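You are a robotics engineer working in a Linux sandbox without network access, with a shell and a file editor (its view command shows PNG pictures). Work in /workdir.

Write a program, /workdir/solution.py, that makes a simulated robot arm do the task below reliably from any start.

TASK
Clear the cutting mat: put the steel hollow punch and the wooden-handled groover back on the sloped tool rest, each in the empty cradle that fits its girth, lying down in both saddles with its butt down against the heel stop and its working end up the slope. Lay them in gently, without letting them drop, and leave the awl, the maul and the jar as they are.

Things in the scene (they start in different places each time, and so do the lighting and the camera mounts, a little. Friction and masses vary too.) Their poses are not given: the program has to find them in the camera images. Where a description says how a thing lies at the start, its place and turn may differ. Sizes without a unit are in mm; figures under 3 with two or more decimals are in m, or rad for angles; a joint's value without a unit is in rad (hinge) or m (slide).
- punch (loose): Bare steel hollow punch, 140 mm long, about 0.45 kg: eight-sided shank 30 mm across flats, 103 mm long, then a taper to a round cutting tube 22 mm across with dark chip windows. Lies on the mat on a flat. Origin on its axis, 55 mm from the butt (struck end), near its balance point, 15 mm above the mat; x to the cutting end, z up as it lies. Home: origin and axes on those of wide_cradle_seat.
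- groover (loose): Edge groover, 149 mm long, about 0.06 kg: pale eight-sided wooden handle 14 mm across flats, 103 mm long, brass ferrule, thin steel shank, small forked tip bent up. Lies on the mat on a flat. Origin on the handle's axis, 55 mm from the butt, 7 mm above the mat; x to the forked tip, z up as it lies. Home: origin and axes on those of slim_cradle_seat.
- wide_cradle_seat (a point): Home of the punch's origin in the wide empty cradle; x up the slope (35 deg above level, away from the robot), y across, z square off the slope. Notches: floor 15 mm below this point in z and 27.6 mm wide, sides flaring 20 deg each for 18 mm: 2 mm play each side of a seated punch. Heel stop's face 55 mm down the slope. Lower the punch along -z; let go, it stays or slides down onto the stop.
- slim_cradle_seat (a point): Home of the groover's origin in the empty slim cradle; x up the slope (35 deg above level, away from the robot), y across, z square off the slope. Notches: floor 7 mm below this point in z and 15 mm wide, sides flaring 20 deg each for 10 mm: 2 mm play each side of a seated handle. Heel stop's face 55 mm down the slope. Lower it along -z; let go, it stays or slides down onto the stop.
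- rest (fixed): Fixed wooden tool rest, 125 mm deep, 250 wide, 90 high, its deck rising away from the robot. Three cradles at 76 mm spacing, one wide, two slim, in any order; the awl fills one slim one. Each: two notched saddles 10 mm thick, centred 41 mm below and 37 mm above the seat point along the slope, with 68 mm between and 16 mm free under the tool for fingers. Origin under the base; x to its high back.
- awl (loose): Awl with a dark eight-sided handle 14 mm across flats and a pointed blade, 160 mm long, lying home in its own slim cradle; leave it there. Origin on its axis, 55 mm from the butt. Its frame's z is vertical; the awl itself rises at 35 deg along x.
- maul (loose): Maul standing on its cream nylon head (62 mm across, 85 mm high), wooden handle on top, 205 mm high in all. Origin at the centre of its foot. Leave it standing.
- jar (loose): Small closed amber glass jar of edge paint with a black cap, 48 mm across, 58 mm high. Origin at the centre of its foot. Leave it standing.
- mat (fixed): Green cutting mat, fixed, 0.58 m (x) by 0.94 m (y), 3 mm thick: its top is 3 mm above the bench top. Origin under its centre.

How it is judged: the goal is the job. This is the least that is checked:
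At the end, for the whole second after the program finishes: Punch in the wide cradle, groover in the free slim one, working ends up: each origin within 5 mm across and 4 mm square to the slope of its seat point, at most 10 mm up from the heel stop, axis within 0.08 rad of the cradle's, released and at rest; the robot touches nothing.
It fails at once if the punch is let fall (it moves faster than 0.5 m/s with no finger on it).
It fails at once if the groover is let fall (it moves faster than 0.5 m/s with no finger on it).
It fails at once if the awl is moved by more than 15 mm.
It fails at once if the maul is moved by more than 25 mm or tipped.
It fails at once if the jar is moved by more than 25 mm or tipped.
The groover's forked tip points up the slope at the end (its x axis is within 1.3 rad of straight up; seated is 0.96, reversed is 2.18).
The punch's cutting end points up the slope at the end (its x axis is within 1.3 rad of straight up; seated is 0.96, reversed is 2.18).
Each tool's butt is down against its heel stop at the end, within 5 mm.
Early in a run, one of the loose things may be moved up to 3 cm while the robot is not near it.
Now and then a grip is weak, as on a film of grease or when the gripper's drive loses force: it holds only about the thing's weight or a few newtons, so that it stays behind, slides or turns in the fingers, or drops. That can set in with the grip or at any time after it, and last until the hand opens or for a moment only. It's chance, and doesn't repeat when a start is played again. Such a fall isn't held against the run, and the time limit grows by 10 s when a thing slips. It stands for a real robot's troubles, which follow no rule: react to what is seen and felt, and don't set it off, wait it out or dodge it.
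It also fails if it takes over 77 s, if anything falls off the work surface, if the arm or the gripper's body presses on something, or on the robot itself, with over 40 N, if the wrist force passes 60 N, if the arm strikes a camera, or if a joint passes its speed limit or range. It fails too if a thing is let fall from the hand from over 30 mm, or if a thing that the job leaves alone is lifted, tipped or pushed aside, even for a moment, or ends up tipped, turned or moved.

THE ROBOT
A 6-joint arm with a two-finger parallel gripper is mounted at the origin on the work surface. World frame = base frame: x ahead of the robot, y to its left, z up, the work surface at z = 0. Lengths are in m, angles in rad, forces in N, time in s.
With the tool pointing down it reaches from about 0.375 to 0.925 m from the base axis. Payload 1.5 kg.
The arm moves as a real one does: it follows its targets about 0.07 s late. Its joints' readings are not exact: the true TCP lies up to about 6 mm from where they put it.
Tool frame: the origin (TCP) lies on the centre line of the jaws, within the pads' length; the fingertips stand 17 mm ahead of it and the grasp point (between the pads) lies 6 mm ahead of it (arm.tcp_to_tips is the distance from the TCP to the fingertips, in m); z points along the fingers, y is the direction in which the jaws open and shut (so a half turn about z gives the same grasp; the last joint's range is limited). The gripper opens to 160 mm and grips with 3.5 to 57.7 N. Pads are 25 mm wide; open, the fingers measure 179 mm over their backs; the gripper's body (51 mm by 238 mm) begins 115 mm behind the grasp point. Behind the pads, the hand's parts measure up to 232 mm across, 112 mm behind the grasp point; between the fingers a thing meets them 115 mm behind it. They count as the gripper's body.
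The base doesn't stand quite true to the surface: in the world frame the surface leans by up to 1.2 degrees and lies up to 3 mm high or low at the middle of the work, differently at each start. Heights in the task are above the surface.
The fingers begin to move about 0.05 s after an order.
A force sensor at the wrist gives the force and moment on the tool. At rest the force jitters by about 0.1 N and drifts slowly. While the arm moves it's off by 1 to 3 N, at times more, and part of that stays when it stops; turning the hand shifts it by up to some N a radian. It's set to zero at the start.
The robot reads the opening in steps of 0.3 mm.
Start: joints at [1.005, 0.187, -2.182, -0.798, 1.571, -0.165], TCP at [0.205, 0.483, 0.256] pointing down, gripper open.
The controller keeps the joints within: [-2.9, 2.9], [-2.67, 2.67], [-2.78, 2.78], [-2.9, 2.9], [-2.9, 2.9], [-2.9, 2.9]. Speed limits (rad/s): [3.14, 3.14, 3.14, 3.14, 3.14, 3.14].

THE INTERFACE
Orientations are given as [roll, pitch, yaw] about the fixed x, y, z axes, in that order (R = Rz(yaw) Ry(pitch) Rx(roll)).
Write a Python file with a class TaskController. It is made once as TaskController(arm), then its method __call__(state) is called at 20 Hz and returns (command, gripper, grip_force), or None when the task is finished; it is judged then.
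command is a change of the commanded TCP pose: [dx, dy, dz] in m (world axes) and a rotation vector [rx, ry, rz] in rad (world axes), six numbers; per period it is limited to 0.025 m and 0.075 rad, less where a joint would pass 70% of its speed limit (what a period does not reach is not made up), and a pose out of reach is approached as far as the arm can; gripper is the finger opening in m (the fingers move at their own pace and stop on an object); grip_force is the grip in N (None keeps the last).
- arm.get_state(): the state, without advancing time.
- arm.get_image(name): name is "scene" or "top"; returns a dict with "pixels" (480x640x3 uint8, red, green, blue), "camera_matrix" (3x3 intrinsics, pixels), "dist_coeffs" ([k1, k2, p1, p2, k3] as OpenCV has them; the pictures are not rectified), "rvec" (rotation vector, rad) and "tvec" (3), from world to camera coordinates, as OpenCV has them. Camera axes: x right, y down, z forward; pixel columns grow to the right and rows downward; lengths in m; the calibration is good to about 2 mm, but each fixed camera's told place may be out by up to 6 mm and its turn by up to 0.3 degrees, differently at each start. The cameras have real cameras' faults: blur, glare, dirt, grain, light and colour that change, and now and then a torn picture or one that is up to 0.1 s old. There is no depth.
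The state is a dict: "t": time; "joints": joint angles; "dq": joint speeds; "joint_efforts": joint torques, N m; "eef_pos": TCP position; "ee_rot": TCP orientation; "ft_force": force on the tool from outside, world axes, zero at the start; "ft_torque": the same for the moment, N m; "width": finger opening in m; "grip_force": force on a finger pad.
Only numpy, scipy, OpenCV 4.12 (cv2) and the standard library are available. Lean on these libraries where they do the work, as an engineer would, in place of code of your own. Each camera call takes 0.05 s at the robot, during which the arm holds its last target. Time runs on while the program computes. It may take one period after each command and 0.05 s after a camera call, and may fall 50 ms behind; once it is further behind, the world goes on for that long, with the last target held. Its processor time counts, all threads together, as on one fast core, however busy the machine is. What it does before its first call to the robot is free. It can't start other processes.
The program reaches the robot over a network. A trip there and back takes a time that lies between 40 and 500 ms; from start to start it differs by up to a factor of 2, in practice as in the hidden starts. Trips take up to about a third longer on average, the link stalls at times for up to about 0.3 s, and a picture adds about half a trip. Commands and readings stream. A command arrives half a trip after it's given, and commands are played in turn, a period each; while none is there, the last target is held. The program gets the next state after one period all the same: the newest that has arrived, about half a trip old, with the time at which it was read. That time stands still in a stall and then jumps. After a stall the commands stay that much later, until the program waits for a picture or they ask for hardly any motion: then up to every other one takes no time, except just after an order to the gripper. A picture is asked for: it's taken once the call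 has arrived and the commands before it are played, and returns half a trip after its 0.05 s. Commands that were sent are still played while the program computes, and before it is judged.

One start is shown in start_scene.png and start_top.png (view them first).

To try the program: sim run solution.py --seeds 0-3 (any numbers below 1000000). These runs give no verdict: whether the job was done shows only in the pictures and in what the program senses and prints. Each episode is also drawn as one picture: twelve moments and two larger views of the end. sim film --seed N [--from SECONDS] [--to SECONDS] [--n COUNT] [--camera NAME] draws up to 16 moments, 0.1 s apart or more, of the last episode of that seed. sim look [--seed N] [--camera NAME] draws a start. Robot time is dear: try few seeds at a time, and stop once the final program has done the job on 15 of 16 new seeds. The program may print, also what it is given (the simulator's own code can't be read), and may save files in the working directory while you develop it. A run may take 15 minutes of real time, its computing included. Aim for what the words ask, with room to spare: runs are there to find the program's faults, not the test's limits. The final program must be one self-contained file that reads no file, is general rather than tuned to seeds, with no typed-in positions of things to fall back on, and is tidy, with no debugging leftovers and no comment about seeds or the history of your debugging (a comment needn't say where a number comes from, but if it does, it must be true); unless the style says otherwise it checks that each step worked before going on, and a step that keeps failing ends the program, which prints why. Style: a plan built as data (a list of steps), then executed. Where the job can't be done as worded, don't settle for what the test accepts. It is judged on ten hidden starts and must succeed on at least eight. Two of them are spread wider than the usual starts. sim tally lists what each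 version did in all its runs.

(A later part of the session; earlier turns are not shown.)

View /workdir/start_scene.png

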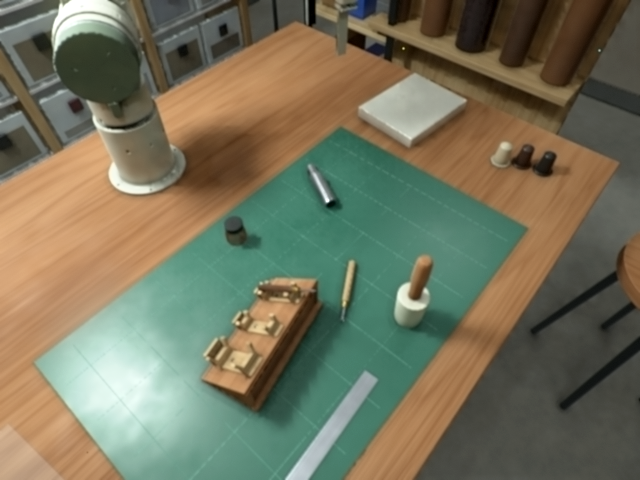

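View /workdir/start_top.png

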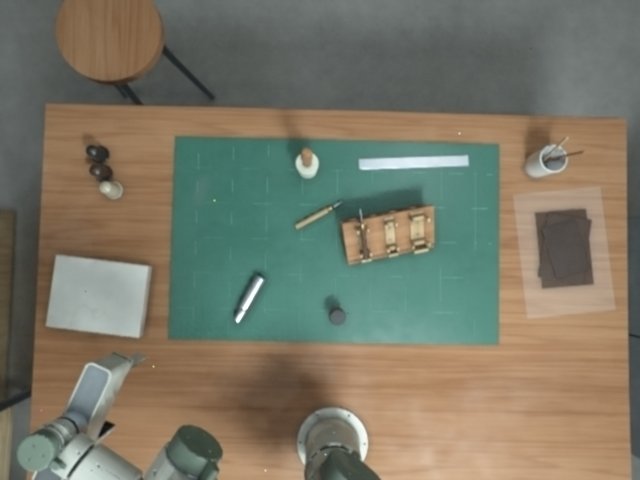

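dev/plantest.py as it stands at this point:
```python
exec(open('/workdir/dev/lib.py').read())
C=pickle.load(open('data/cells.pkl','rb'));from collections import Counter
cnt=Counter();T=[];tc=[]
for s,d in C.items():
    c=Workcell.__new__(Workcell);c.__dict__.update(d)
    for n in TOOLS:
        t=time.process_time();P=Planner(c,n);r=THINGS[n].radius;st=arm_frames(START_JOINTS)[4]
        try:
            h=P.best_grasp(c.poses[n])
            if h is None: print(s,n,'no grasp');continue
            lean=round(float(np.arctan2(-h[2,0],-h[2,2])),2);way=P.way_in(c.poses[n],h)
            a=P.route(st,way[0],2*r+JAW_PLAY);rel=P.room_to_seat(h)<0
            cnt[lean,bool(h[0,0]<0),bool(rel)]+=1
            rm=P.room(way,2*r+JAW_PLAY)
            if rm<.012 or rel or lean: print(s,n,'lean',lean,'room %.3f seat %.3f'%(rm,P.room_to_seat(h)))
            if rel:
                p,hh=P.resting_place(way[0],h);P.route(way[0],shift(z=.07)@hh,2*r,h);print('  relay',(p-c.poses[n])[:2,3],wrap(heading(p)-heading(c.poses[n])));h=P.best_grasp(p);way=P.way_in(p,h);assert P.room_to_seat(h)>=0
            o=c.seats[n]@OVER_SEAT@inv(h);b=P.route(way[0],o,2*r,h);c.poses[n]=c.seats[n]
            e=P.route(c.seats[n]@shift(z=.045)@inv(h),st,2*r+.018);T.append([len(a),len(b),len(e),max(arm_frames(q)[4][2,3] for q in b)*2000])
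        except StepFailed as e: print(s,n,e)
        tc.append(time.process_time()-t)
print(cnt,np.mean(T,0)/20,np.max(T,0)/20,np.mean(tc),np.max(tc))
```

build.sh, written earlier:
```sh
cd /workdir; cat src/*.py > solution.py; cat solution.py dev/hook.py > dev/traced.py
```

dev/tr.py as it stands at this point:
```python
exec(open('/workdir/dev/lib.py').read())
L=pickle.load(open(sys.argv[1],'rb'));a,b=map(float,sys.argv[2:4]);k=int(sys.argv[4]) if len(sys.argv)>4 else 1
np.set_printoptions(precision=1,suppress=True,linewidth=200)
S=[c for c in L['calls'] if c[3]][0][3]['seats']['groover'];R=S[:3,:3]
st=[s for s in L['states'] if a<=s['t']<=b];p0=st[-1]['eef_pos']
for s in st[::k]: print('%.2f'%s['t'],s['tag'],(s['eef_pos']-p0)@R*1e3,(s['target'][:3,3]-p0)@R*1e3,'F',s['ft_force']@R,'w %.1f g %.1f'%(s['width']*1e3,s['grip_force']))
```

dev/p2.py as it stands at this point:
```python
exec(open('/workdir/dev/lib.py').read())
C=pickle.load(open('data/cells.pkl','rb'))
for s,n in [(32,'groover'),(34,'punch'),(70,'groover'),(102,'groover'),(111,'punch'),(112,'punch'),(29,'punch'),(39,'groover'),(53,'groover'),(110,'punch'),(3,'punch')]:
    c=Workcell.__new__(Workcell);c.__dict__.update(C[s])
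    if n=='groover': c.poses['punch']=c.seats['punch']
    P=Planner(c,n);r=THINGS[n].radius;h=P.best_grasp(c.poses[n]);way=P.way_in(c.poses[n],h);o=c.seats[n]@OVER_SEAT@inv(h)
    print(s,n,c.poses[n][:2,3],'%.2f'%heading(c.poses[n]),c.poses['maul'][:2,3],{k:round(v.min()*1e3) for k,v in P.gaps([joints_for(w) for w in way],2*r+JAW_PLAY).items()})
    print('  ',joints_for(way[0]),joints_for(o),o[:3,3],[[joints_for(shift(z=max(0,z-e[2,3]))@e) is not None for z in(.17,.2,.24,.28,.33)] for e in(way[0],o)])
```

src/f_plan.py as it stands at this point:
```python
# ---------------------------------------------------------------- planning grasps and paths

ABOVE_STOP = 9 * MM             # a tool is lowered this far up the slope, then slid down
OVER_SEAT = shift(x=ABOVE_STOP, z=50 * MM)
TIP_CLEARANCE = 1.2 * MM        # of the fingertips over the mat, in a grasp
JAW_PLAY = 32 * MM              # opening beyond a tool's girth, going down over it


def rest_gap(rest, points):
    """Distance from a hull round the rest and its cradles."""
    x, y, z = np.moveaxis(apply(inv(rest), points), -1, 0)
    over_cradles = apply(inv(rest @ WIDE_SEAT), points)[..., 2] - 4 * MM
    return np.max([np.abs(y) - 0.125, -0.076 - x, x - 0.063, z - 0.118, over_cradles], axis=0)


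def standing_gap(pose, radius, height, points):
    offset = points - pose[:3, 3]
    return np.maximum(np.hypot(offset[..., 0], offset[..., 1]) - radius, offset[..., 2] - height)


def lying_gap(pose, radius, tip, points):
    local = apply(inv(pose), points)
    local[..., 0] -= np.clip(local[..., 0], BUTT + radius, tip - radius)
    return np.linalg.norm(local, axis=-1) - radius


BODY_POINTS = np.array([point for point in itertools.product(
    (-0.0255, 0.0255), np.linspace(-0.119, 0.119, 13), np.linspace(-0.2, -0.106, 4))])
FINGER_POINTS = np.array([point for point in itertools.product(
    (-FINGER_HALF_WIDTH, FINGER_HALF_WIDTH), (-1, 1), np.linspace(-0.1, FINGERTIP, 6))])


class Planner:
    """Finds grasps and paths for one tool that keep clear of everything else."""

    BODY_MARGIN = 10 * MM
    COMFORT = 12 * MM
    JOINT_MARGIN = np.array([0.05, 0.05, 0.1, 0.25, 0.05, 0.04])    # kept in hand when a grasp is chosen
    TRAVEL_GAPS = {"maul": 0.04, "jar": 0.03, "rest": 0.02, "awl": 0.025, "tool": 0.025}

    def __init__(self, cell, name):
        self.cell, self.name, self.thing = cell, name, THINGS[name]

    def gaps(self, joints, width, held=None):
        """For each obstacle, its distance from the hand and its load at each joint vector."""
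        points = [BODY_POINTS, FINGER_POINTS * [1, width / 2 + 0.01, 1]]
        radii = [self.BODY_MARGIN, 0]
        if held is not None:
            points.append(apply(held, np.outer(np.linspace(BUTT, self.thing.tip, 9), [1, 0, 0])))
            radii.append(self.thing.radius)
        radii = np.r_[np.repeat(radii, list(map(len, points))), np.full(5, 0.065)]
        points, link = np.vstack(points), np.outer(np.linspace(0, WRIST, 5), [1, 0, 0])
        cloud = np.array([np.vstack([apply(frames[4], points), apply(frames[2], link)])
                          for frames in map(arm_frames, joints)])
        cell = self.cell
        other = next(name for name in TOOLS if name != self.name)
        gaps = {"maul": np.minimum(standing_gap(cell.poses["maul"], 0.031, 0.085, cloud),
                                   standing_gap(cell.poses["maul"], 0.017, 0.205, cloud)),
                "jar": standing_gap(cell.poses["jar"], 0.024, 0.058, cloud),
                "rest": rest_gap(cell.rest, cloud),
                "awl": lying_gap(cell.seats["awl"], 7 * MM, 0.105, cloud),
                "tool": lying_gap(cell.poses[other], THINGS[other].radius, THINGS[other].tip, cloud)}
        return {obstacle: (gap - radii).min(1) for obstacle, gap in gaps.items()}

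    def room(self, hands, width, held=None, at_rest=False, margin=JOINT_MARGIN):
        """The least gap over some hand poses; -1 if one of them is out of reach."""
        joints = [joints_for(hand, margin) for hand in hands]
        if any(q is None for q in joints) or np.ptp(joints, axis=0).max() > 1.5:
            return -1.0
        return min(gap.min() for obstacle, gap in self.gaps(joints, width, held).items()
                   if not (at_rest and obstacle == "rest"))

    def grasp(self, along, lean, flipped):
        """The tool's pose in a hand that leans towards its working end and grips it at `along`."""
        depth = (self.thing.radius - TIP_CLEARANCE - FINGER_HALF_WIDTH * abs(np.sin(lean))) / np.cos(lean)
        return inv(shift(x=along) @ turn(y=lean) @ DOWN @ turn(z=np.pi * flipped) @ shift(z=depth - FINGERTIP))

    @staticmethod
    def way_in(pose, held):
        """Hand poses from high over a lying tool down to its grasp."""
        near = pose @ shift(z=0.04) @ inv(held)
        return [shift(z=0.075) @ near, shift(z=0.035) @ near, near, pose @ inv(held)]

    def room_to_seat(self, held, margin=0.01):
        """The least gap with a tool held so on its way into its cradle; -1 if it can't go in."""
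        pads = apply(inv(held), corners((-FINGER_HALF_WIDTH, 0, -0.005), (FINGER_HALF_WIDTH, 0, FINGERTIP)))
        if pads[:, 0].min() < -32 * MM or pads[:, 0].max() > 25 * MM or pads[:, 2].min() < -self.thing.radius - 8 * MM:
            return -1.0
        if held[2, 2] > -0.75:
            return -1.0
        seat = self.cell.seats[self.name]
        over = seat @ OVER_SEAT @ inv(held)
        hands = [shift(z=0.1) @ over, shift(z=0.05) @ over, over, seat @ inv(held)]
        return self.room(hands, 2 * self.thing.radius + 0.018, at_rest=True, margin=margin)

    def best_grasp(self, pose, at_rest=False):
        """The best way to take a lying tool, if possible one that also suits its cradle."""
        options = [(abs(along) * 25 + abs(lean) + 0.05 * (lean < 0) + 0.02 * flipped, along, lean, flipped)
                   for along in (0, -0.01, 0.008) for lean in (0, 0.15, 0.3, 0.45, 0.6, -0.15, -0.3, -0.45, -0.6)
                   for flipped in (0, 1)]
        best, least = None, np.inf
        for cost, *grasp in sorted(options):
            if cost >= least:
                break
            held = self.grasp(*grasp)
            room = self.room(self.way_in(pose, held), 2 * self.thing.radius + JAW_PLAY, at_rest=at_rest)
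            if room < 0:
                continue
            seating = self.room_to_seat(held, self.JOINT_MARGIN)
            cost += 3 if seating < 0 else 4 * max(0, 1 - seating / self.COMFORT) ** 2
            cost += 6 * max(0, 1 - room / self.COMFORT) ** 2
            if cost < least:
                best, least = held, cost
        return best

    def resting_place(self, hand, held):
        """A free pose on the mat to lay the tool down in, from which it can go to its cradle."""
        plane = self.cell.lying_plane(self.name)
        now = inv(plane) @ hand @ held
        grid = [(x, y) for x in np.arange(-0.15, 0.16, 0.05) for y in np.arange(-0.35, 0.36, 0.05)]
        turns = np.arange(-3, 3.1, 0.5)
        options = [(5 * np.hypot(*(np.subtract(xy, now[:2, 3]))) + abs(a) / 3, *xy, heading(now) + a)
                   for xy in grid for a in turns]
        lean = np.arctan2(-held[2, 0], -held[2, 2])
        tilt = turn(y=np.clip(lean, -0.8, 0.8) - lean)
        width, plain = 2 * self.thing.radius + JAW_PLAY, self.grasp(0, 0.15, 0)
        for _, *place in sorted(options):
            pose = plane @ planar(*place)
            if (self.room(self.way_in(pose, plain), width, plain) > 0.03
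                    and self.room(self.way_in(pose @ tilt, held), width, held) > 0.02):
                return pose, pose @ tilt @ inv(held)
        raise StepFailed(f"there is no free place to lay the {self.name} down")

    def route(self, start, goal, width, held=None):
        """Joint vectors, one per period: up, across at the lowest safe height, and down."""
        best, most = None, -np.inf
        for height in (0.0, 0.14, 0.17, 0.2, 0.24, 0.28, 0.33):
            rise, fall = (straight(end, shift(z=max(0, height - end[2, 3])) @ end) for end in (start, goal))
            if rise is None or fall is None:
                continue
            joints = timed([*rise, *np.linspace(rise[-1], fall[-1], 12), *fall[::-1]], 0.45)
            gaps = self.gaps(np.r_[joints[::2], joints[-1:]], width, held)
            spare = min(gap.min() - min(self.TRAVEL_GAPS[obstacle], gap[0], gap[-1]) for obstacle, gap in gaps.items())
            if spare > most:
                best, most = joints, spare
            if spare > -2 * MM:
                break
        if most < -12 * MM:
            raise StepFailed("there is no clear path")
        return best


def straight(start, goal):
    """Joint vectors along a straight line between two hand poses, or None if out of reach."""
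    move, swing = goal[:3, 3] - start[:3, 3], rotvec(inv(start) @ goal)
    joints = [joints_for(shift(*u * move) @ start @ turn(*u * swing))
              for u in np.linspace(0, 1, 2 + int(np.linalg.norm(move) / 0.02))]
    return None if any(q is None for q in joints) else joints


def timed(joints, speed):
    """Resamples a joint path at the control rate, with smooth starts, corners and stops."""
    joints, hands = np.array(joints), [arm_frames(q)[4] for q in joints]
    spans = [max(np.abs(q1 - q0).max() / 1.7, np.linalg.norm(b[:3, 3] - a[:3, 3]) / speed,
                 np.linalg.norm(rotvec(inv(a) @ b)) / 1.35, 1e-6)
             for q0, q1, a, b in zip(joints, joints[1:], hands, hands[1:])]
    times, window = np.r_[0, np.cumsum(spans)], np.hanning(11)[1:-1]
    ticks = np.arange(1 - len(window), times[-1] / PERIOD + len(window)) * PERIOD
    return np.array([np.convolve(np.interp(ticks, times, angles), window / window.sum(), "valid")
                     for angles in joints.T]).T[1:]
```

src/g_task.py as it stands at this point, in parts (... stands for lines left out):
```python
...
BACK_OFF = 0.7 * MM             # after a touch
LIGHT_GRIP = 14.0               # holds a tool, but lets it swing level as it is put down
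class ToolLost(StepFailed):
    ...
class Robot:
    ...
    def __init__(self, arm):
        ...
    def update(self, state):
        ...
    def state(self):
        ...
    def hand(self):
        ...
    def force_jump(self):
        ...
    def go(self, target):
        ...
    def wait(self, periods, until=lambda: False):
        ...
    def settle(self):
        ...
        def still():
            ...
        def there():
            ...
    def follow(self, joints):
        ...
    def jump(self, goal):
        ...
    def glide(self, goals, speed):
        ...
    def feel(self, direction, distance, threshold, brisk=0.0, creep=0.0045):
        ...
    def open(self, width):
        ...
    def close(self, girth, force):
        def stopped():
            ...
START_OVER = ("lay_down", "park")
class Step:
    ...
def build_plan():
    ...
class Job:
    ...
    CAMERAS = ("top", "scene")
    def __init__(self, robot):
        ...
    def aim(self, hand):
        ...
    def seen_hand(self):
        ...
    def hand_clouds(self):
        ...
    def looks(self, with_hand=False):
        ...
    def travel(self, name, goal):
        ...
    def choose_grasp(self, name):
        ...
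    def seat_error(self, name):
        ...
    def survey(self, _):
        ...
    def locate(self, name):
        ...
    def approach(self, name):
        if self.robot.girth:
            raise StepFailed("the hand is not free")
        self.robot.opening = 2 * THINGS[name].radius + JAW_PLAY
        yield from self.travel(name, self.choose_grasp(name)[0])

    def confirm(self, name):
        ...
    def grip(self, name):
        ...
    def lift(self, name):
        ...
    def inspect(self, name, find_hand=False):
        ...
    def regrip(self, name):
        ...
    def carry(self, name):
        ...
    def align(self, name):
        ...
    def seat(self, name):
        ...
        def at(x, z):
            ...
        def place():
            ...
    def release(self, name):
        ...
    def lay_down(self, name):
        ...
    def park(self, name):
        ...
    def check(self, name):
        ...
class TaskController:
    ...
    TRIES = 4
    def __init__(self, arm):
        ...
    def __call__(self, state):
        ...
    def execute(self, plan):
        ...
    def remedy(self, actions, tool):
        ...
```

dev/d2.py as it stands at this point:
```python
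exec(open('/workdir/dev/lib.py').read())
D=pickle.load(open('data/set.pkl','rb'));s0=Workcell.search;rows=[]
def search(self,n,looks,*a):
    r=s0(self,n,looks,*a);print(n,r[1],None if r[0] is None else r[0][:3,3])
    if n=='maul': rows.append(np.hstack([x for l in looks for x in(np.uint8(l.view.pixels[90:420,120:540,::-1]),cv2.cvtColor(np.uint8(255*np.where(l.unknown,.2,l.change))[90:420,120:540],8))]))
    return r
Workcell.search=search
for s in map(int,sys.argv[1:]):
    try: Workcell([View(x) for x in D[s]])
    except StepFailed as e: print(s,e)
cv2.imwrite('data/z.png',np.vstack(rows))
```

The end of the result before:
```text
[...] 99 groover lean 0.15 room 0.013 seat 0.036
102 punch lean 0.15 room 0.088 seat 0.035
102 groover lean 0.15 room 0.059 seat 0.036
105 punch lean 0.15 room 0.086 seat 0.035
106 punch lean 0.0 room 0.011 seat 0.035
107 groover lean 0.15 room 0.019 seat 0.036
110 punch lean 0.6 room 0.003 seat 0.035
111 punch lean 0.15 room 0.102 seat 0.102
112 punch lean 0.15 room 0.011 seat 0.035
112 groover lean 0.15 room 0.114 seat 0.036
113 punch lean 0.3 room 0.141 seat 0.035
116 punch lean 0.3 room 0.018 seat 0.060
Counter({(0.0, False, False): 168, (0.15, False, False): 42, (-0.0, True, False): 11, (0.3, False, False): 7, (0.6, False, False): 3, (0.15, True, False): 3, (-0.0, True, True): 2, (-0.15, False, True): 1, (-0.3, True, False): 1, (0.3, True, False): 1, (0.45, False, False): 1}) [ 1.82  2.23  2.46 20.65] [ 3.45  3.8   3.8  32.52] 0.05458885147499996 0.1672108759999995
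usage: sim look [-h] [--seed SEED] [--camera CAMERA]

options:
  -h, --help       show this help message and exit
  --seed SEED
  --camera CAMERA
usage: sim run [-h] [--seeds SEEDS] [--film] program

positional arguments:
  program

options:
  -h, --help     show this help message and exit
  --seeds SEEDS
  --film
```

```bash
cd /workdir && export OPENBLAS_NUM_THREADS=1; sed -i 's/^JAW_PLAY = 32 \* MM /JAW_PLAY = 26 * MM /' src/f_plan.py; cat > dev/p3.py <<'E'
exec(open('/workdir/dev/lib.py').read())
C=pickle.load(open('data/cells.pkl','rb'))
for s,n in((29,'punch'),(39,'groover'),(110,'punch'),(53,'groover'),(37,'punch'),(3,'punch'),(63,'groover'),(19,'groover'),(65,'punch')):
    c=Workcell.__new__(Workcell);c.__dict__.update(C[s])
    if n=='groover': c.poses['punch']=c.seats['punch']
    P=Planner(c,n);h=P.best_grasp(c.poses[n]);w=P.way_in(c.poses[n],h);r=THINGS[n].radius
    print(s,n,c.poses[n][:2,3],heading(c.poses[n]).round(2),'lean',np.arctan2(-h[2,0],-h[2,2]).round(2),h[0,0]<0,P.room_to_seat(h),{k:np.round(v*1e3) for k,v in P.gaps([joints_for(x) for x in w],2*r+JAW_PLAY).items() if v.min()<.03})
    if s==29:
        o=c.seats[n]@OVER_SEAT@inv(h)
        for z in(0,.14,.17,.2,.24,.28,.33): print(z,[joints_for(shift(z=max(0,z-e[2,3]))@e) for e in(w[0],o)])
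        print(c.poses['maul'][:3,3],c.seats[n][:3,3])
E
python dev/p3.py
```

```text
29 punch [0.61 0.15] 1.41 lean 0.0 False 0.035398584882045135 {'maul': array([24., 11., 11., 11.])}
0 [array([ 0.1 ,  0.62, -1.98, -1.03,  1.57, -1.31]), array([-0.44,  1.19, -2.64, -2.84,  1.75, -0.26])]
0.14 [array([ 0.1 ,  0.61, -1.98, -1.02,  1.57, -1.31]), array([-0.44,  1.19, -2.64, -2.84,  1.75, -0.26])]
0.17 [array([ 0.1 ,  0.55, -1.96, -0.94,  1.57, -1.31]), array([-0.44,  1.07, -2.68, -2.76,  1.75, -0.26])]
0.2 [array([ 0.1 ,  0.49, -1.94, -0.86,  1.57, -1.31]), array([-0.44,  0.93, -2.7 , -2.65,  1.75, -0.26])]
0.24 [array([ 0.1 ,  0.42, -1.9 , -0.74,  1.57, -1.31]), array([-0.44,  0.72, -2.72, -2.45,  1.75, -0.26])]
0.28 [array([ 0.1 ,  0.35, -1.84, -0.63,  1.57, -1.31]), array([-0.44,  0.49, -2.71, -2.21,  1.75, -0.26])]
0.33 [array([ 0.1 ,  0.29, -1.76, -0.48,  1.57, -1.31]), array([-0.44,  0.22, -2.66, -1.9 ,  1.75, -0.26])]
[0.72 0.19 0.  ] [ 0.52 -0.09  0.09]
39 groover [0.62 0.05] -2.88 lean -0.15 False -1.0 {'rest': array([60., 60., 34.,  2.])}
110 punch [0.68 0.09] -1.58 lean 0.6 False 0.03539858488204532 {'maul': array([20.,  7.,  7.,  6.]), 'rest': array([76., 43., 34., 20.])}
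53 groover [0.53 0.12] -2.76 lean 0.0 False 0.03591325956958574 {'rest': array([104.,  72.,  37.,   4.])}
37 punch [0.62 0.09] -2.75 lean 0.0 False 0.03539858488204529 {'rest': array([84., 72., 37.,  5.])}
3 punch [0.67 0.12] 2.0 lean 0.6 False 0.07733612634965875 {'maul': array([24., 11., 10., 10.])}
63 groover [0.47 0.03] 0.94 lean 0.0 False 0.035913259569585465 {'rest': array([56., 24., 16.,  7.]), 'awl': array([82., 59., 49., 20.])}
19 groover [0.43 0.35] -2.59 lean -0.0 True -1.0 {}
65 punch [0.56 0.19] -2.75 lean -0.0 True -1.0 {'tool': array([105.,  67.,  36.,  20.])}
```

```bash
cd /workdir && export OPENBLAS_NUM_THREADS=1; python - <<'E'
exec(open('dev/sub.py').read())
sub('src/f_plan.py',[
("def room_to_seat(self, held, margin=0.01):","def room_to_seat(self, held, margin=0.04):"),
("over, seat @ inv(held)]\n","over, seat @ inv(held),\n                 seat @ shift(x=-5 * MM, z=0.045) @ inv(held)]\n"),
("    def resting_place(",'''    def lookout(self, hand, width):
        """A pose at or above `hand` that is clear of the maul even if the maul has been moved."""
        for rise in (0, 0.04, 0.08, 0.12):
            q = joints_for(shift(z=rise) @ hand)
            if q is not None and self.gaps([q], width)["maul"][0] > self.TRAVEL_GAPS["maul"]:
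                return shift(z=rise) @ hand
        return hand

    def resting_place(''')])
sub('src/g_task.py',[("        yield from self.travel(name, self.choose_grasp(name)[0])\n","        yield from self.travel(name, Planner(self.cell, name).lookout(self.choose_grasp(name)[0], self.robot.opening))\n")])
E
cat > dev/wide.py <<'E'
exec(open('/workdir/dev/lib.py').read())
from multiprocessing import Pool
C=pickle.load(open('data/cells.pkl','rb'));K=float(sys.argv[1])
def make(s):
    g=np.random.default_rng(s);c=Workcell.__new__(Workcell);c.__dict__.update(copy.deepcopy(C[s%120]))
    U=lambda a,b:(a+b)/2+K*g.uniform(-1,1)*(b-a)/2
    c.mat=shift(*c.mat[:2,3],.003);c.rest=planar(U(.53,.62),U(-.21,-.13),U(-.25,.25),.003);c.seats=rest_seats(c.rest,c.order)
    while 1:
        c.poses=dict(punch=planar(U(.36,.68),U(.03,.43),g.uniform(-3.14,3.14),.018),groover=planar(U(.35,.66),U(.03,.41),g.uniform(-3.14,3.14),.01),maul=planar(U(.61,.8),U(.03,.23),0,.003),jar=planar(U(.32,.52),U(-.09,.18),0,.003))
        pts={n:apply(p,np.outer(np.linspace(-.055,.09,9)*(n in TOOLS),[1,0,0])) for n,p in c.poses.items()}
        if all(rest_gap(c.rest,pts[n]).min()>THINGS[n].radius+.012 for n in pts) and all(np.linalg.norm(pts[a][:,None]-pts[b],axis=2).min()>THINGS[a].radius+THINGS[b].radius+.035 for a,b in itertools.combinations(pts,2)): return c
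def one(s):
    c=make(s);out=[]
    for n in TOOLS:
        P=Planner(c,n);r=THINGS[n].radius;st=arm_frames(START_JOINTS)[4];stage='grasp';p0=c.poses[n]
        try:
            h=P.best_grasp(c.poses[n])
            if h is None: raise StepFailed('no grasp')
            way=P.way_in(c.poses[n],h);stage='approach';lo=P.lookout(way[0],2*r+JAW_PLAY);P.route(st,lo,2*r+JAW_PLAY);P.route(lo,way[0],2*r+JAW_PLAY)
            if P.room_to_seat(h)<0:
                stage='relay';out.append('relay');p,hh=P.resting_place(way[0],h);P.route(way[0],shift(z=.07)@hh,2*r,h);h=P.best_grasp(p);way=P.way_in(p,h);P.route(shift(z=.06)@hh,way[0],2*r+JAW_PLAY)
                if P.room_to_seat(h)<0: raise StepFailed('still no')
            stage='carry';o=c.seats[n]@OVER_SEAT@inv(h);P.route(way[0],o,2*r,h);c.poses[n]=c.seats[n]
            stage='park';P.route(c.seats[n]@shift(z=.045)@inv(h),st,2*r+.018)
            stage='from cradle';h=P.best_grasp(c.seats[n],True)
            if h is None or P.room_to_seat(h)<0: raise StepFailed('no')
            stage='lay from cradle';p,hh=P.resting_place(o,h);P.route(o,shift(z=.07)@hh,2*r,h)
        except StepFailed as e: out.append(stage+' '+str(e));print(s,n,stage,e,p0[:2,3],heading(p0).round(2),'seat',c.seats[n][:2,3],heading(c.rest).round(2),'maul',c.poses['maul'][:2,3],'jar',c.poses['jar'][:2,3])
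        c.poses[n]=c.seats[n]
    return out
if __name__=='__main__' and len(sys.argv)<3:
  with Pool(4) as p: R=p.map(one,range(300))
  print(Counter(x for r in R for x in r))
E
python dev/wide.py 1; python dev/wide.py 1.5
```

```text
191 groover relay still no [0.43 0.07] 2.71 seat [ 0.62 -0.07] -0.2 maul [0.62 0.06] jar [ 0.35 -0.02]
Counter({'relay': 20, 'relay still no': 1})
58 groover grasp no grasp [0.63 0.01] 2.74 seat [ 0.55 -0.05] -0.19 maul [0.83 0.24] jar [ 0.36 -0.02]
65 groover grasp no grasp [ 0.4  -0.04] -2.23 seat [ 0.5  -0.17] -0.09 maul [0.57 0.07] jar [0.28 0.22]
210 punch grasp no grasp [0.68 0.06] 2.4 seat [ 0.59 -0.15] -0.06 maul [0.58 0.03] jar [ 0.37 -0.06]
210 groover relay still no [0.68 0.48] 2.5 seat [ 0.6  -0.07] -0.06 maul [0.58 0.03] jar [ 0.37 -0.06]
291 punch relay still no [0.3  0.16] -2.35 seat [ 0.5 -0.1] 0.18 maul [0.59 0.24] jar [0.45 0.04]
1 punch carry there is no clear path [0.75 0.51] 1.41 seat [ 0.54 -0.18] -0.27 maul [0.84 0.13] jar [0.3 0.1]
150 groover grasp no grasp [ 0.66 -0.  ] -1.2 seat [ 0.5  -0.12] 0.21 maul [0.65 0.16] jar [0.45 0.21]
156 punch grasp no grasp [0.32 0.08] 1.61 seat [ 0.53 -0.15] -0.3 maul [0.59 0.27] jar [ 0.4  -0.11]
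49 groover grasp no grasp [0.28 0.02] 1.82 seat [ 0.54 -0.23] -0.08 maul [0.57 0.24] jar [ 0.39 -0.14]
93 punch relay still no [0.61 0.44] 2.73 seat [ 0.63 -0.09] -0.03 maul [0.58 0.04] jar [ 0.51 -0.05]
237 groover grasp no grasp [0.29 0.07] -1.24 seat [ 0.56 -0.22] -0.22 maul [0.72 0.27] jar [ 0.28 -0.13]
25 groover grasp no grasp [0.31 0.17] -1.07 seat [ 0.53 -0.15] -0.21 maul [0.82 0.03] jar [ 0.35 -0.12]
27 groover grasp no grasp [0.28 0.05] -1.3 seat [ 0.61 -0.12] -0.28 maul [0.83 0.1 ] jar [0.32 0.19]
29 punch relay still no [0.41 0.01] -3.01 seat [ 0.5  -0.09] 0.01 maul [0.63 0.22] jar [0.46 0.24]
112 groover relay still no [0.66 0.08] -1.18 seat [ 0.49 -0.06] 0.22 maul [ 0.77 -0.01] jar [0.52 0.23]
273 punch carry there is no clear path [0.72 0.46] 0.22 seat [ 0.51 -0.06] 0.12 maul [0.7  0.02] jar [ 0.35 -0.09]
280 punch grasp no grasp [0.32 0.04] 1.4 seat [ 0.63 -0.15] 0.2 maul [0.8  0.04] jar [0.44 0.13]
Counter({'relay': 54, 'grasp no grasp': 10, 'relay still no': 5, 'carry there is no clear path': 2})
```

```bash
cd /workdir && export OPENBLAS_NUM_THREADS=1; python - <<'E'
exec(open('dev/sub.py').read())
sub('src/f_plan.py',[
(("            rise, fall = (straight","            joints = timed([*rise"),'''            rise, fall = column(start, height), column(goal, height)
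            if not rise or not fall:
                raise StepFailed("the way is out of the arm's reach")
'''),
("def timed(",'''def column(hand, height):
    """Joint vectors from a hand pose straight up to a height, or as far as the arm reaches."""
    rise = max(0, height - hand[2, 3])
    joints = (joints_for(shift(z=z) @ hand) for z in np.linspace(0, rise, 2 + int(rise / 0.02)))
    return list(itertools.takewhile(lambda q: q is not None, joints))


def timed('''),
(("        options = [(abs(along) * 25","        best, least = None"),'''        options = [(abs(along) * 25 + abs(lean) + 0.05 * (lean < 0) + 0.02 * flipped, along, lean, flipped)
                   for along in (0, -0.01, 0.008, -0.035, 0.03) for flipped in (0, 1)
                   for lean in (0, 0.15, 0.3, 0.45, 0.6, -0.15, -0.3, -0.45, -0.6)]
'''),
(("            cost += 3 if seating < 0","            cost += 6 * max"),'''            if seating < 0:
                cost, seating = cost + 1.5, self.room_to_seat(held)
            cost += 4 if seating < 0 else 3 * max(0, 1 - seating / self.COMFORT) ** 2
'''),
])
E
python dev/wide.py 1; python dev/wide.py 1.5; python dev/plantest.py | grep -v "lean 0.15 room\|lean 0.3 room"
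```

```text
Counter({'relay': 13})
27 groover grasp no grasp [0.28 0.05] -1.3 seat [ 0.61 -0.12] -0.28 maul [0.83 0.1 ] jar [0.32 0.19]
210 punch grasp no grasp [0.68 0.06] 2.4 seat [ 0.59 -0.15] -0.06 maul [0.58 0.03] jar [ 0.37 -0.06]
49 groover grasp no grasp [0.28 0.02] 1.82 seat [ 0.54 -0.23] -0.08 maul [0.57 0.24] jar [ 0.39 -0.14]
93 punch from cradle no [0.61 0.44] 2.73 seat [ 0.63 -0.09] -0.03 maul [0.58 0.04] jar [ 0.51 -0.05]
237 groover grasp no grasp [0.29 0.07] -1.24 seat [ 0.56 -0.22] -0.22 maul [0.72 0.27] jar [ 0.28 -0.13]
150 groover grasp no grasp [ 0.66 -0.  ] -1.2 seat [ 0.5  -0.12] 0.21 maul [0.65 0.16] jar [0.45 0.21]
Counter({'relay': 50, 'grasp no grasp': 5, 'from cradle no': 1})
3 punch lean 0.6 room 0.010 seat 0.077
19 groover lean -0.0 room 0.183 seat -1.000
  relay [-0.02  0.  ] -0.500000000012673
29 punch lean 0.0 room 0.011 seat -1.000
  relay [-0.05 -0.05] 0.0
37 punch lean -0.15 room 0.011 seat 0.035
39 groover lean 0.6 room 0.011 seat -1.000
  relay [-0.05  0.  ] -1.0000000039638106
53 groover lean 0.0 room 0.007 seat 0.036
63 groover lean 0.0 room 0.007 seat 0.036
65 punch lean -0.0 room 0.020 seat -1.000
  relay [ 0.05 -0.04] 0.0
70 groover lean -0.15 room 0.002 seat 0.036
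81 groover lean 0.6 room 0.011 seat 0.043
93 punch lean 0.45 room 0.012 seat 0.088
95 groover lean 0.45 room 0.025 seat 0.035
106 punch lean 0.0 room 0.011 seat 0.035
110 punch lean 0.6 room 0.006 seat 0.035
Counter({(0.0, False, False): 152, (0.15, False, False): 56, (-0.0, True, False): 10, (0.3, False, False): 6, (0.15, True, False): 4, (0.6, False, False): 3, (-0.0, True, True): 2, (0.45, False, False): 2, (0.0, False, True): 1, (-0.15, False, False): 1, (0.6, False, True): 1, (-0.15, True, False): 1, (0.3, True, False): 1}) [ 1.82  2.23  2.45 20.61] [ 3.4   3.7   3.8  32.52] 0.059390061029166594 0.22674414199999937
```

```bash
cd /workdir && export OPENBLAS_NUM_THREADS=1; sed -i 's/cost += 6 \* max(0, 1 - room/cost += 9 * max(0, 1 - room/' src/f_plan.py; sh build.sh; sim run dev/traced.py --seeds 29,39,43
```

```text
seed 29: stopped at 77.00 s: out of time (77.0 s, 7.08 s of it while the program computed)
  peaks (forces smoothed over 0.04 s; joint_speed as a share of its limit): {'wrist_N': 20.62, 'joint_speed': 0.42}
  printed:
    0.0-3.6 survey None (('punch', 'awl', 'groover'), ([ 540.2, -171.4]), {'maul': 0, 'groover': 595, 'jar': 0, 'punch': 2220})
    3.6-3.6 locate punch (([618. , 145.9,  14.6]), 1.41)
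    5.7-8.0 confirm punch (([647.1, 143.4,  14.7]), 1.41, 'lean -0.15 flip 0', ([ 5.9, -3.3,  1.3]))
    8.0-12.3 grip punch (([ 5.9, -3.2,  1.4]), 29.9)
    13.3-14.6 inspect punch ('off', ([ 5.9, -3.2,  1.4]), 'slid', ([0., 0., 0.]), 'pitch 0.000', 'grip 50', [59, 0.0], 1761)
    14.6-21.1 lay_down punch 
    21.8-22.8 confirm punch (([572.7,  98.1,  15.5]), 1.41, 'lean 0.15 flip 0', ([ 5.6, -3.1,  1. ]))
    22.8-27.2 grip punch (([ 5.7, -3.1,  0.9]), 29.6)
    28.2-29.5 inspect punch ('off', ([ 5.7, -3.1,  0.9]), 'slid', ([0., 0., 0.]), 'pitch 0.000', 'grip 50', [360, -0.02], 1761)
    31.8-33.1 inspect punch ('off', ([ 4.9, -3.5,  1. ]), 'slid', ([0., 0., 0.]), 'pitch 0.000', 'grip 50', [540, -0.0], 1761)
    33.1-40.6 seat punch (([ 0.5, -0.1,  1.6]), [(38.1, ([-4.1,  0.8,  4.6])), (40.6, ([ 5.6, -0.9, -1. ]))])
    45.1 s, punch: 'check' failed: it lies -9, -1, 2 mm and 0.03 rad off its seat
    45.1-45.1 lay_down punch 
    45.8-46.7 locate punch (([523.6, -92.2,  89. ]), -0.08)
    49.0-50.1 confirm punch (([523.6, -92.2,  89. ]), -0.08, 'lean 0.30 flip 0', ([ 4.8, -3.5,  1.6]))
    50.1-56.8 grip punch (([ 4.8, -3.5,  1.6]), 29.9)
    57.8-59.0 inspect punch ('off', ([ 4.8, -3.5,  1.6]), 'slid', ([0., 0., 0.]), 'pitch 0.000', 'grip 50', [1, -0.0], 1761)
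    59.8-61.2 inspect punch ('off', ([ 4.9, -3.5,  2. ]), 'slid', ([0., 0., 0.]), 'pitch 0.000', 'grip 50', [22, -0.03], 1761)
    61.2-70.6 seat punch (([-8.7, -0.3,  2.5]), [(66.3, ([-3.3,  0.7,  2.9])), (70.6, ([ 3.4, -0.4,  2.1]))])
    74.9 s, punch: 'check' failed: it lies -9, -1, 1 mm and 0.03 rad off its seat
    74.9-74.9 lay_down punch 
    /workdir/data/run_221139785.pkl
    75.7-76.5 locate punch (([522.4, -92.3,  90.1]), -0.1)
seed 39: stopped at 87.00 s: out of time (87.0 s, 7.96 s of it while the program computed)
  peaks (forces smoothed over 0.04 s; joint_speed as a share of its limit): {'wrist_N': 32.94, 'joint_speed': 0.54}
  printed:
    0.0-3.0 survey None (('groover', 'punch', 'awl'), ([ 578.9, -166.4]), {'maul': 0, 'groover': 1825, 'jar': 0, 'punch': 1839})
    3.0-3.0 locate punch (([583.5, 238.9,  20. ]), 1.64)
    4.9-5.8 confirm punch (([583.5, 238.9,  20. ]), 1.64, 'lean 0.00 flip 0', ([3.9, 2.8, 1.4]))
    5.8-10.4 grip punch (([3.9, 2.8, 1.2]), 29.9)
    11.4-12.5 inspect punch ('off', ([3.9, 2.8, 1.2]), 'slid', ([0., 0., 0.]), 'pitch 0.000', 'grip 50', [250, -0.01], 1815)
    14.8-16.4 inspect punch ('off', ([ 4.5, -0.4,  2.8]), 'slid', ([0., 0., 0.]), 'pitch 0.000', 'grip 50', [247, -0.01], 1815)
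    16.4-23.1 seat punch (([ 2. , -0.3,  4.7]), [(20.9, ([-4.2,  0.9,  4.1])), (23.1, ([ 5. , -0.6,  0.7]))])
    26.5-27.5 check punch (([-0.6,  0. ,  1.9]), ([-0. ,  1.1, -5.5]))
    27.5-27.5 locate groover (([623.6,  47.7,  10.2]), -2.88)
    31.5-32.5 confirm groover (([623.6,  47.7,  10.2]), -2.88, 'lean 0.60 flip 0', ([4. , 0.3, 3. ]))
    32.5-36.9 grip groover (([4. , 0.4, 1.9]), 13.1)
    37.9-38.9 inspect groover ('off', ([4. , 0.4, 1.9]), 'slid', ([0., 0., 0.]), 'pitch 0.000', 'grip 35', [48, 0.0], 1797)
    38.9-49.2 lay_down groover 
    50.2-51.2 confirm groover (([573.6,  52.8,   9.5]), 2.42, 'lean 0.15 flip 0', ([3.8, 1.6, 1.2]))
    51.2-55.4 grip groover (([3.8, 1.6, 1.8]), 13.7)
    56.4-57.3 inspect groover ('off', ([3.8, 1.6, 1.8]), 'slid', ([0., 0., 0.]), 'pitch 0.000', 'grip 35', [674, -0.02], 1797)
    60.0-61.0 inspect groover ('off', ([ 3.8, -0.2,  2.7]), 'slid', ([0., 0., 0.]), 'pitch 0.000', 'grip 35', [124, -0.02], 1797)
    61.0-68.2 seat groover (([-2.7, -0.3,  3.1]), [(65.2, ([-4.1,  0.7,  4.6])), (68.2, ([ 4.7, -0.4, -0. ]))])
    72.3 s, groover: 'check' failed: it lies 11, 0, -0 mm and 0.08 rad off its seat
    72.3-72.3 lay_down groover 
    72.9-73.5 locate groover (([582.5, -91.5,  87.4]), -0.15)
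    /workdir/data/run_221147185.pkl
    75.7-76.9 confirm groover (([582.5, -91.5,  87.4]), -0.15, 'lean 0.15 flip 0', ([3.2, 0.8, 1.3]))
    76.9-81.6 grip groover (([3.2, 0.8, 1.3]), 13.7)
    82.6-83.5 inspect groover ('off', ([3.2, 0.8, 1.3]), 'slid', ([0., 0., 0.]), 'pitch 0.000', 'grip 35', [421, -0.05], 1797)
    84.2-85.1 inspect groover ('off', ([3.4, 0.1, 1.7]), 'slid', ([0., 0., 0.]), 'pitch 0.000', 'grip 35', [619, -0.01], 1797)
seed 43: ran (62.88 s, 7.44 s of it while the program computed)
  peaks (forces smoothed over 0.04 s; joint_speed as a share of its limit): {'wrist_N': 38.34, 'joint_speed': 0.54}
  printed:
    0.0-3.6 survey None (('awl', 'groover', 'punch'), ([ 590.2, -204. ]), {'maul': 0, 'groover': 176, 'jar': 0, 'punch': 3812})
    3.6-3.6 locate punch (([499.4, 200.3,  20.8]), -1.97)
    6.7-8.8 confirm punch (([497.4, 180.6,  20.8]), -1.98, 'lean 0.00 flip 0', ([-1.2,  5.9,  1.7]))
    8.8-13.3 grip punch (([-1.2,  5.9,  4.3]), 29.6)
    14.3-15.6 inspect punch ('off', ([-1.2,  5.9,  4.3]), 'slid', ([0., 0., 0.]), 'pitch 0.000', 'grip 50', [663, 0.03], 3882)
    18.7-20.1 inspect punch ('off', ([ 1.2, -0.2,  6. ]), 'slid', ([0., 0., 0.]), 'pitch 0.000', 'grip 50', [447, 0.0], 3882)
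    20.1-28.7 seat punch (([ 1.2, -0. ,  3.8]), [(26.2, ([-5.1,  0.6,  5.3])), (28.7, ([ 5.5,  0.1, -1.1]))])
    32.5-33.7 check punch (([-1.7, -0.6,  2. ]), ([ 0. ,  0.5, -0.6]))
    33.7-33.7 locate groover (([358.8, 278.7,  11.8]), 2.26)
    35.7-39.9 confirm groover (([356.7, 281.3,  11.8]), -0.88, 'lean 0.00 flip 0', ([1.3, 3.7, 6.2]))
    39.9-43.9 grip groover (([1.3, 3.7, 4. ]), 13.7)
    44.9-46.2 inspect groover ('off', ([1.3, 3.7, 4. ]), 'slid', ([0., 0., 0.]), 'pitch 0.000', 'grip 35', [0, 0.0], 633)
    48.2-49.4 inspect groover ('off', ([2.1, 1. , 5.5]), 'slid', ([0., 0., 0.]), 'pitch 0.000', 'grip 35', [908, -0.0], 633)
    49.4-56.1 seat groover (([ 1.6, -0.1,  3.4]), [(53.8, ([-3.1,  0.2,  3.3])), (56.1, ([ 5.3,  0. , -0.5]))])
    59.7-61.0 check groover (([ 5.4, -1.2,  3. ]), ([ -0. , -13.3, -11.2]))
    61.0-61.0 check punch (([-0.2, -1. ,  2.7]), ([ 0. ,  4.2, -2.2]))
    61.0 s: both tools are seen in their cradles
    /workdir/data/run_221131333.pkl
seed 29 drawn, picture: /workdir/pics/film_18_29.png
seed 39 drawn, picture: /workdir/pics/film_18_39.png
seed 43 drawn, picture: /workdir/pics/film_18_43.png
3 run
```

```bash
cd /workdir && export OPENBLAS_NUM_THREADS=1; mv data/run_221139785.pkl data/s29.pkl; mv data/run_221147185.pkl data/s39.pkl; mv data/run_221131333.pkl data/s43.pkl; cat > dev/chk.py <<'E'
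exec(open('/workdir/dev/lib.py').read())
from multiprocessing import Pool
def one(fn):
  L=load(fn);c=L['cell'];txt=[fn];ims=[];done=set()
  for call in L['calls']:
    n,t,i,d,held,off=call
    if n=='check' and i+1<len(L['shots']):
      looks,hand,st=looks_at(L,call,True);seat=c.seats[t];t0=time.process_time();c.locate(t,looks);t0=time.process_time()-t0;new=c.poses[t]
      looks=[l.without(c.clouds(but=t)) for l in looks]
      P=[Patch(l,thing_scene(t,seat)+thing_scene(t,new),16) for l in looks]
      txt.append('%s %s %.2fs gain %d'%(t,(inv(seat)@new)[:3,3]*1e3,t0,misfit(P,thing_scene(t,seat))-misfit(P,thing_scene(t,new))))
      ims.append(np.hstack([show(p,thing_scene(t,x),200) for p in P for x in(seat,new)]))
  return txt,ims
with Pool(4) as p: R=p.map(one,sys.argv[1:])
for x in R: print('\n  '.join(x[0]))
cv2.imwrite('data/z.png',np.vstack([i for x in R[:3] for i in x[1]]))
E
python dev/chk.py data/s29.pkl data/s39.pkl data/s43.pkl data/s20.pkl data/s6.pkl data/s4.pkl data/r3.pkl data/r4.pkl data/r20.pkl; python - <<'E'
import pickle
L=pickle.load(open('/workdir/data/s39.pkl','rb'))
print(' '.join('%.0f:%.0f'%(x['t'],x['grip_force']) for x in L['states'][::8] if x['grip_force']>.5))
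E
```

View /workdir/data/z.png

```text
data/s29.pkl
  punch [-9.44 -0.84  1.63] 0.39s gain 814
  punch [-9.41 -1.11  1.35] 0.40s gain 907
data/s39.pkl
  punch [-0.61  0.02  1.89] 0.24s gain 451
  groover [11.08  0.27 -0.5 ] 0.14s gain 352
data/s43.pkl
  punch [-1.7  -0.61  1.98] 0.32s gain 782
  groover [ 5.4  -1.21  3.03] 0.15s gain 212
data/s20.pkl
  punch [ 0.3  -1.67  1.84] 0.29s gain 1051
  groover [ 1.32  1.25 -1.42] 0.40s gain 202
data/s6.pkl
  punch [-1.56 -0.45 -1.72] 0.36s gain 1144
  groover [ 2.06 -0.44 -0.8 ] 0.14s gain 200
data/s4.pkl
  punch [-2.66 -0.6  -3.81] 0.33s gain 636
  groover [-0.48 -0.63 -1.52] 0.15s gain 371
data/r3.pkl
  punch [-0.7  -1.54  2.74] 0.26s gain 1251
  groover [ 3.34 -0.39  0.7 ] 0.11s gain 137
data/r4.pkl
  punch [-2.44 -0.52 -2.98] 0.26s gain 491
  groover [-0.2  -1.66 -1.39] 0.14s gain 735
data/r20.pkl
  punch [-1.07 -0.16  1.68] 0.21s gain 440
9:2 11:50 11:50 11:50 12:50 13:50 13:50 14:50 14:50 15:50 15:50 15:50 16:50 18:50 18:50 19:14 19:14 19:14 20:14 20:14 21:14 21:14 21:14 22:14 22:14 23:14 23:14 36:4 37:35 37:35 38:35 38:35 39:35 40:35 40:35 40:35 41:35 41:35 42:35 42:35 42:35 43:35 43:35 44:35 44:35 44:35 45:14 45:14 46:14 46:14 46:14 47:14 47:14 48:14 48:14 48:14 55:3 56:35 56:35 56:35 57:35 58:35 58:35 59:35 59:35 59:35 60:35 60:35 61:35 62:35 62:35 63:14 63:14 64:14 64:14 64:14 65:14 65:14 66:14 66:14 66:14 67:14 67:14 68:14 68:14
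```

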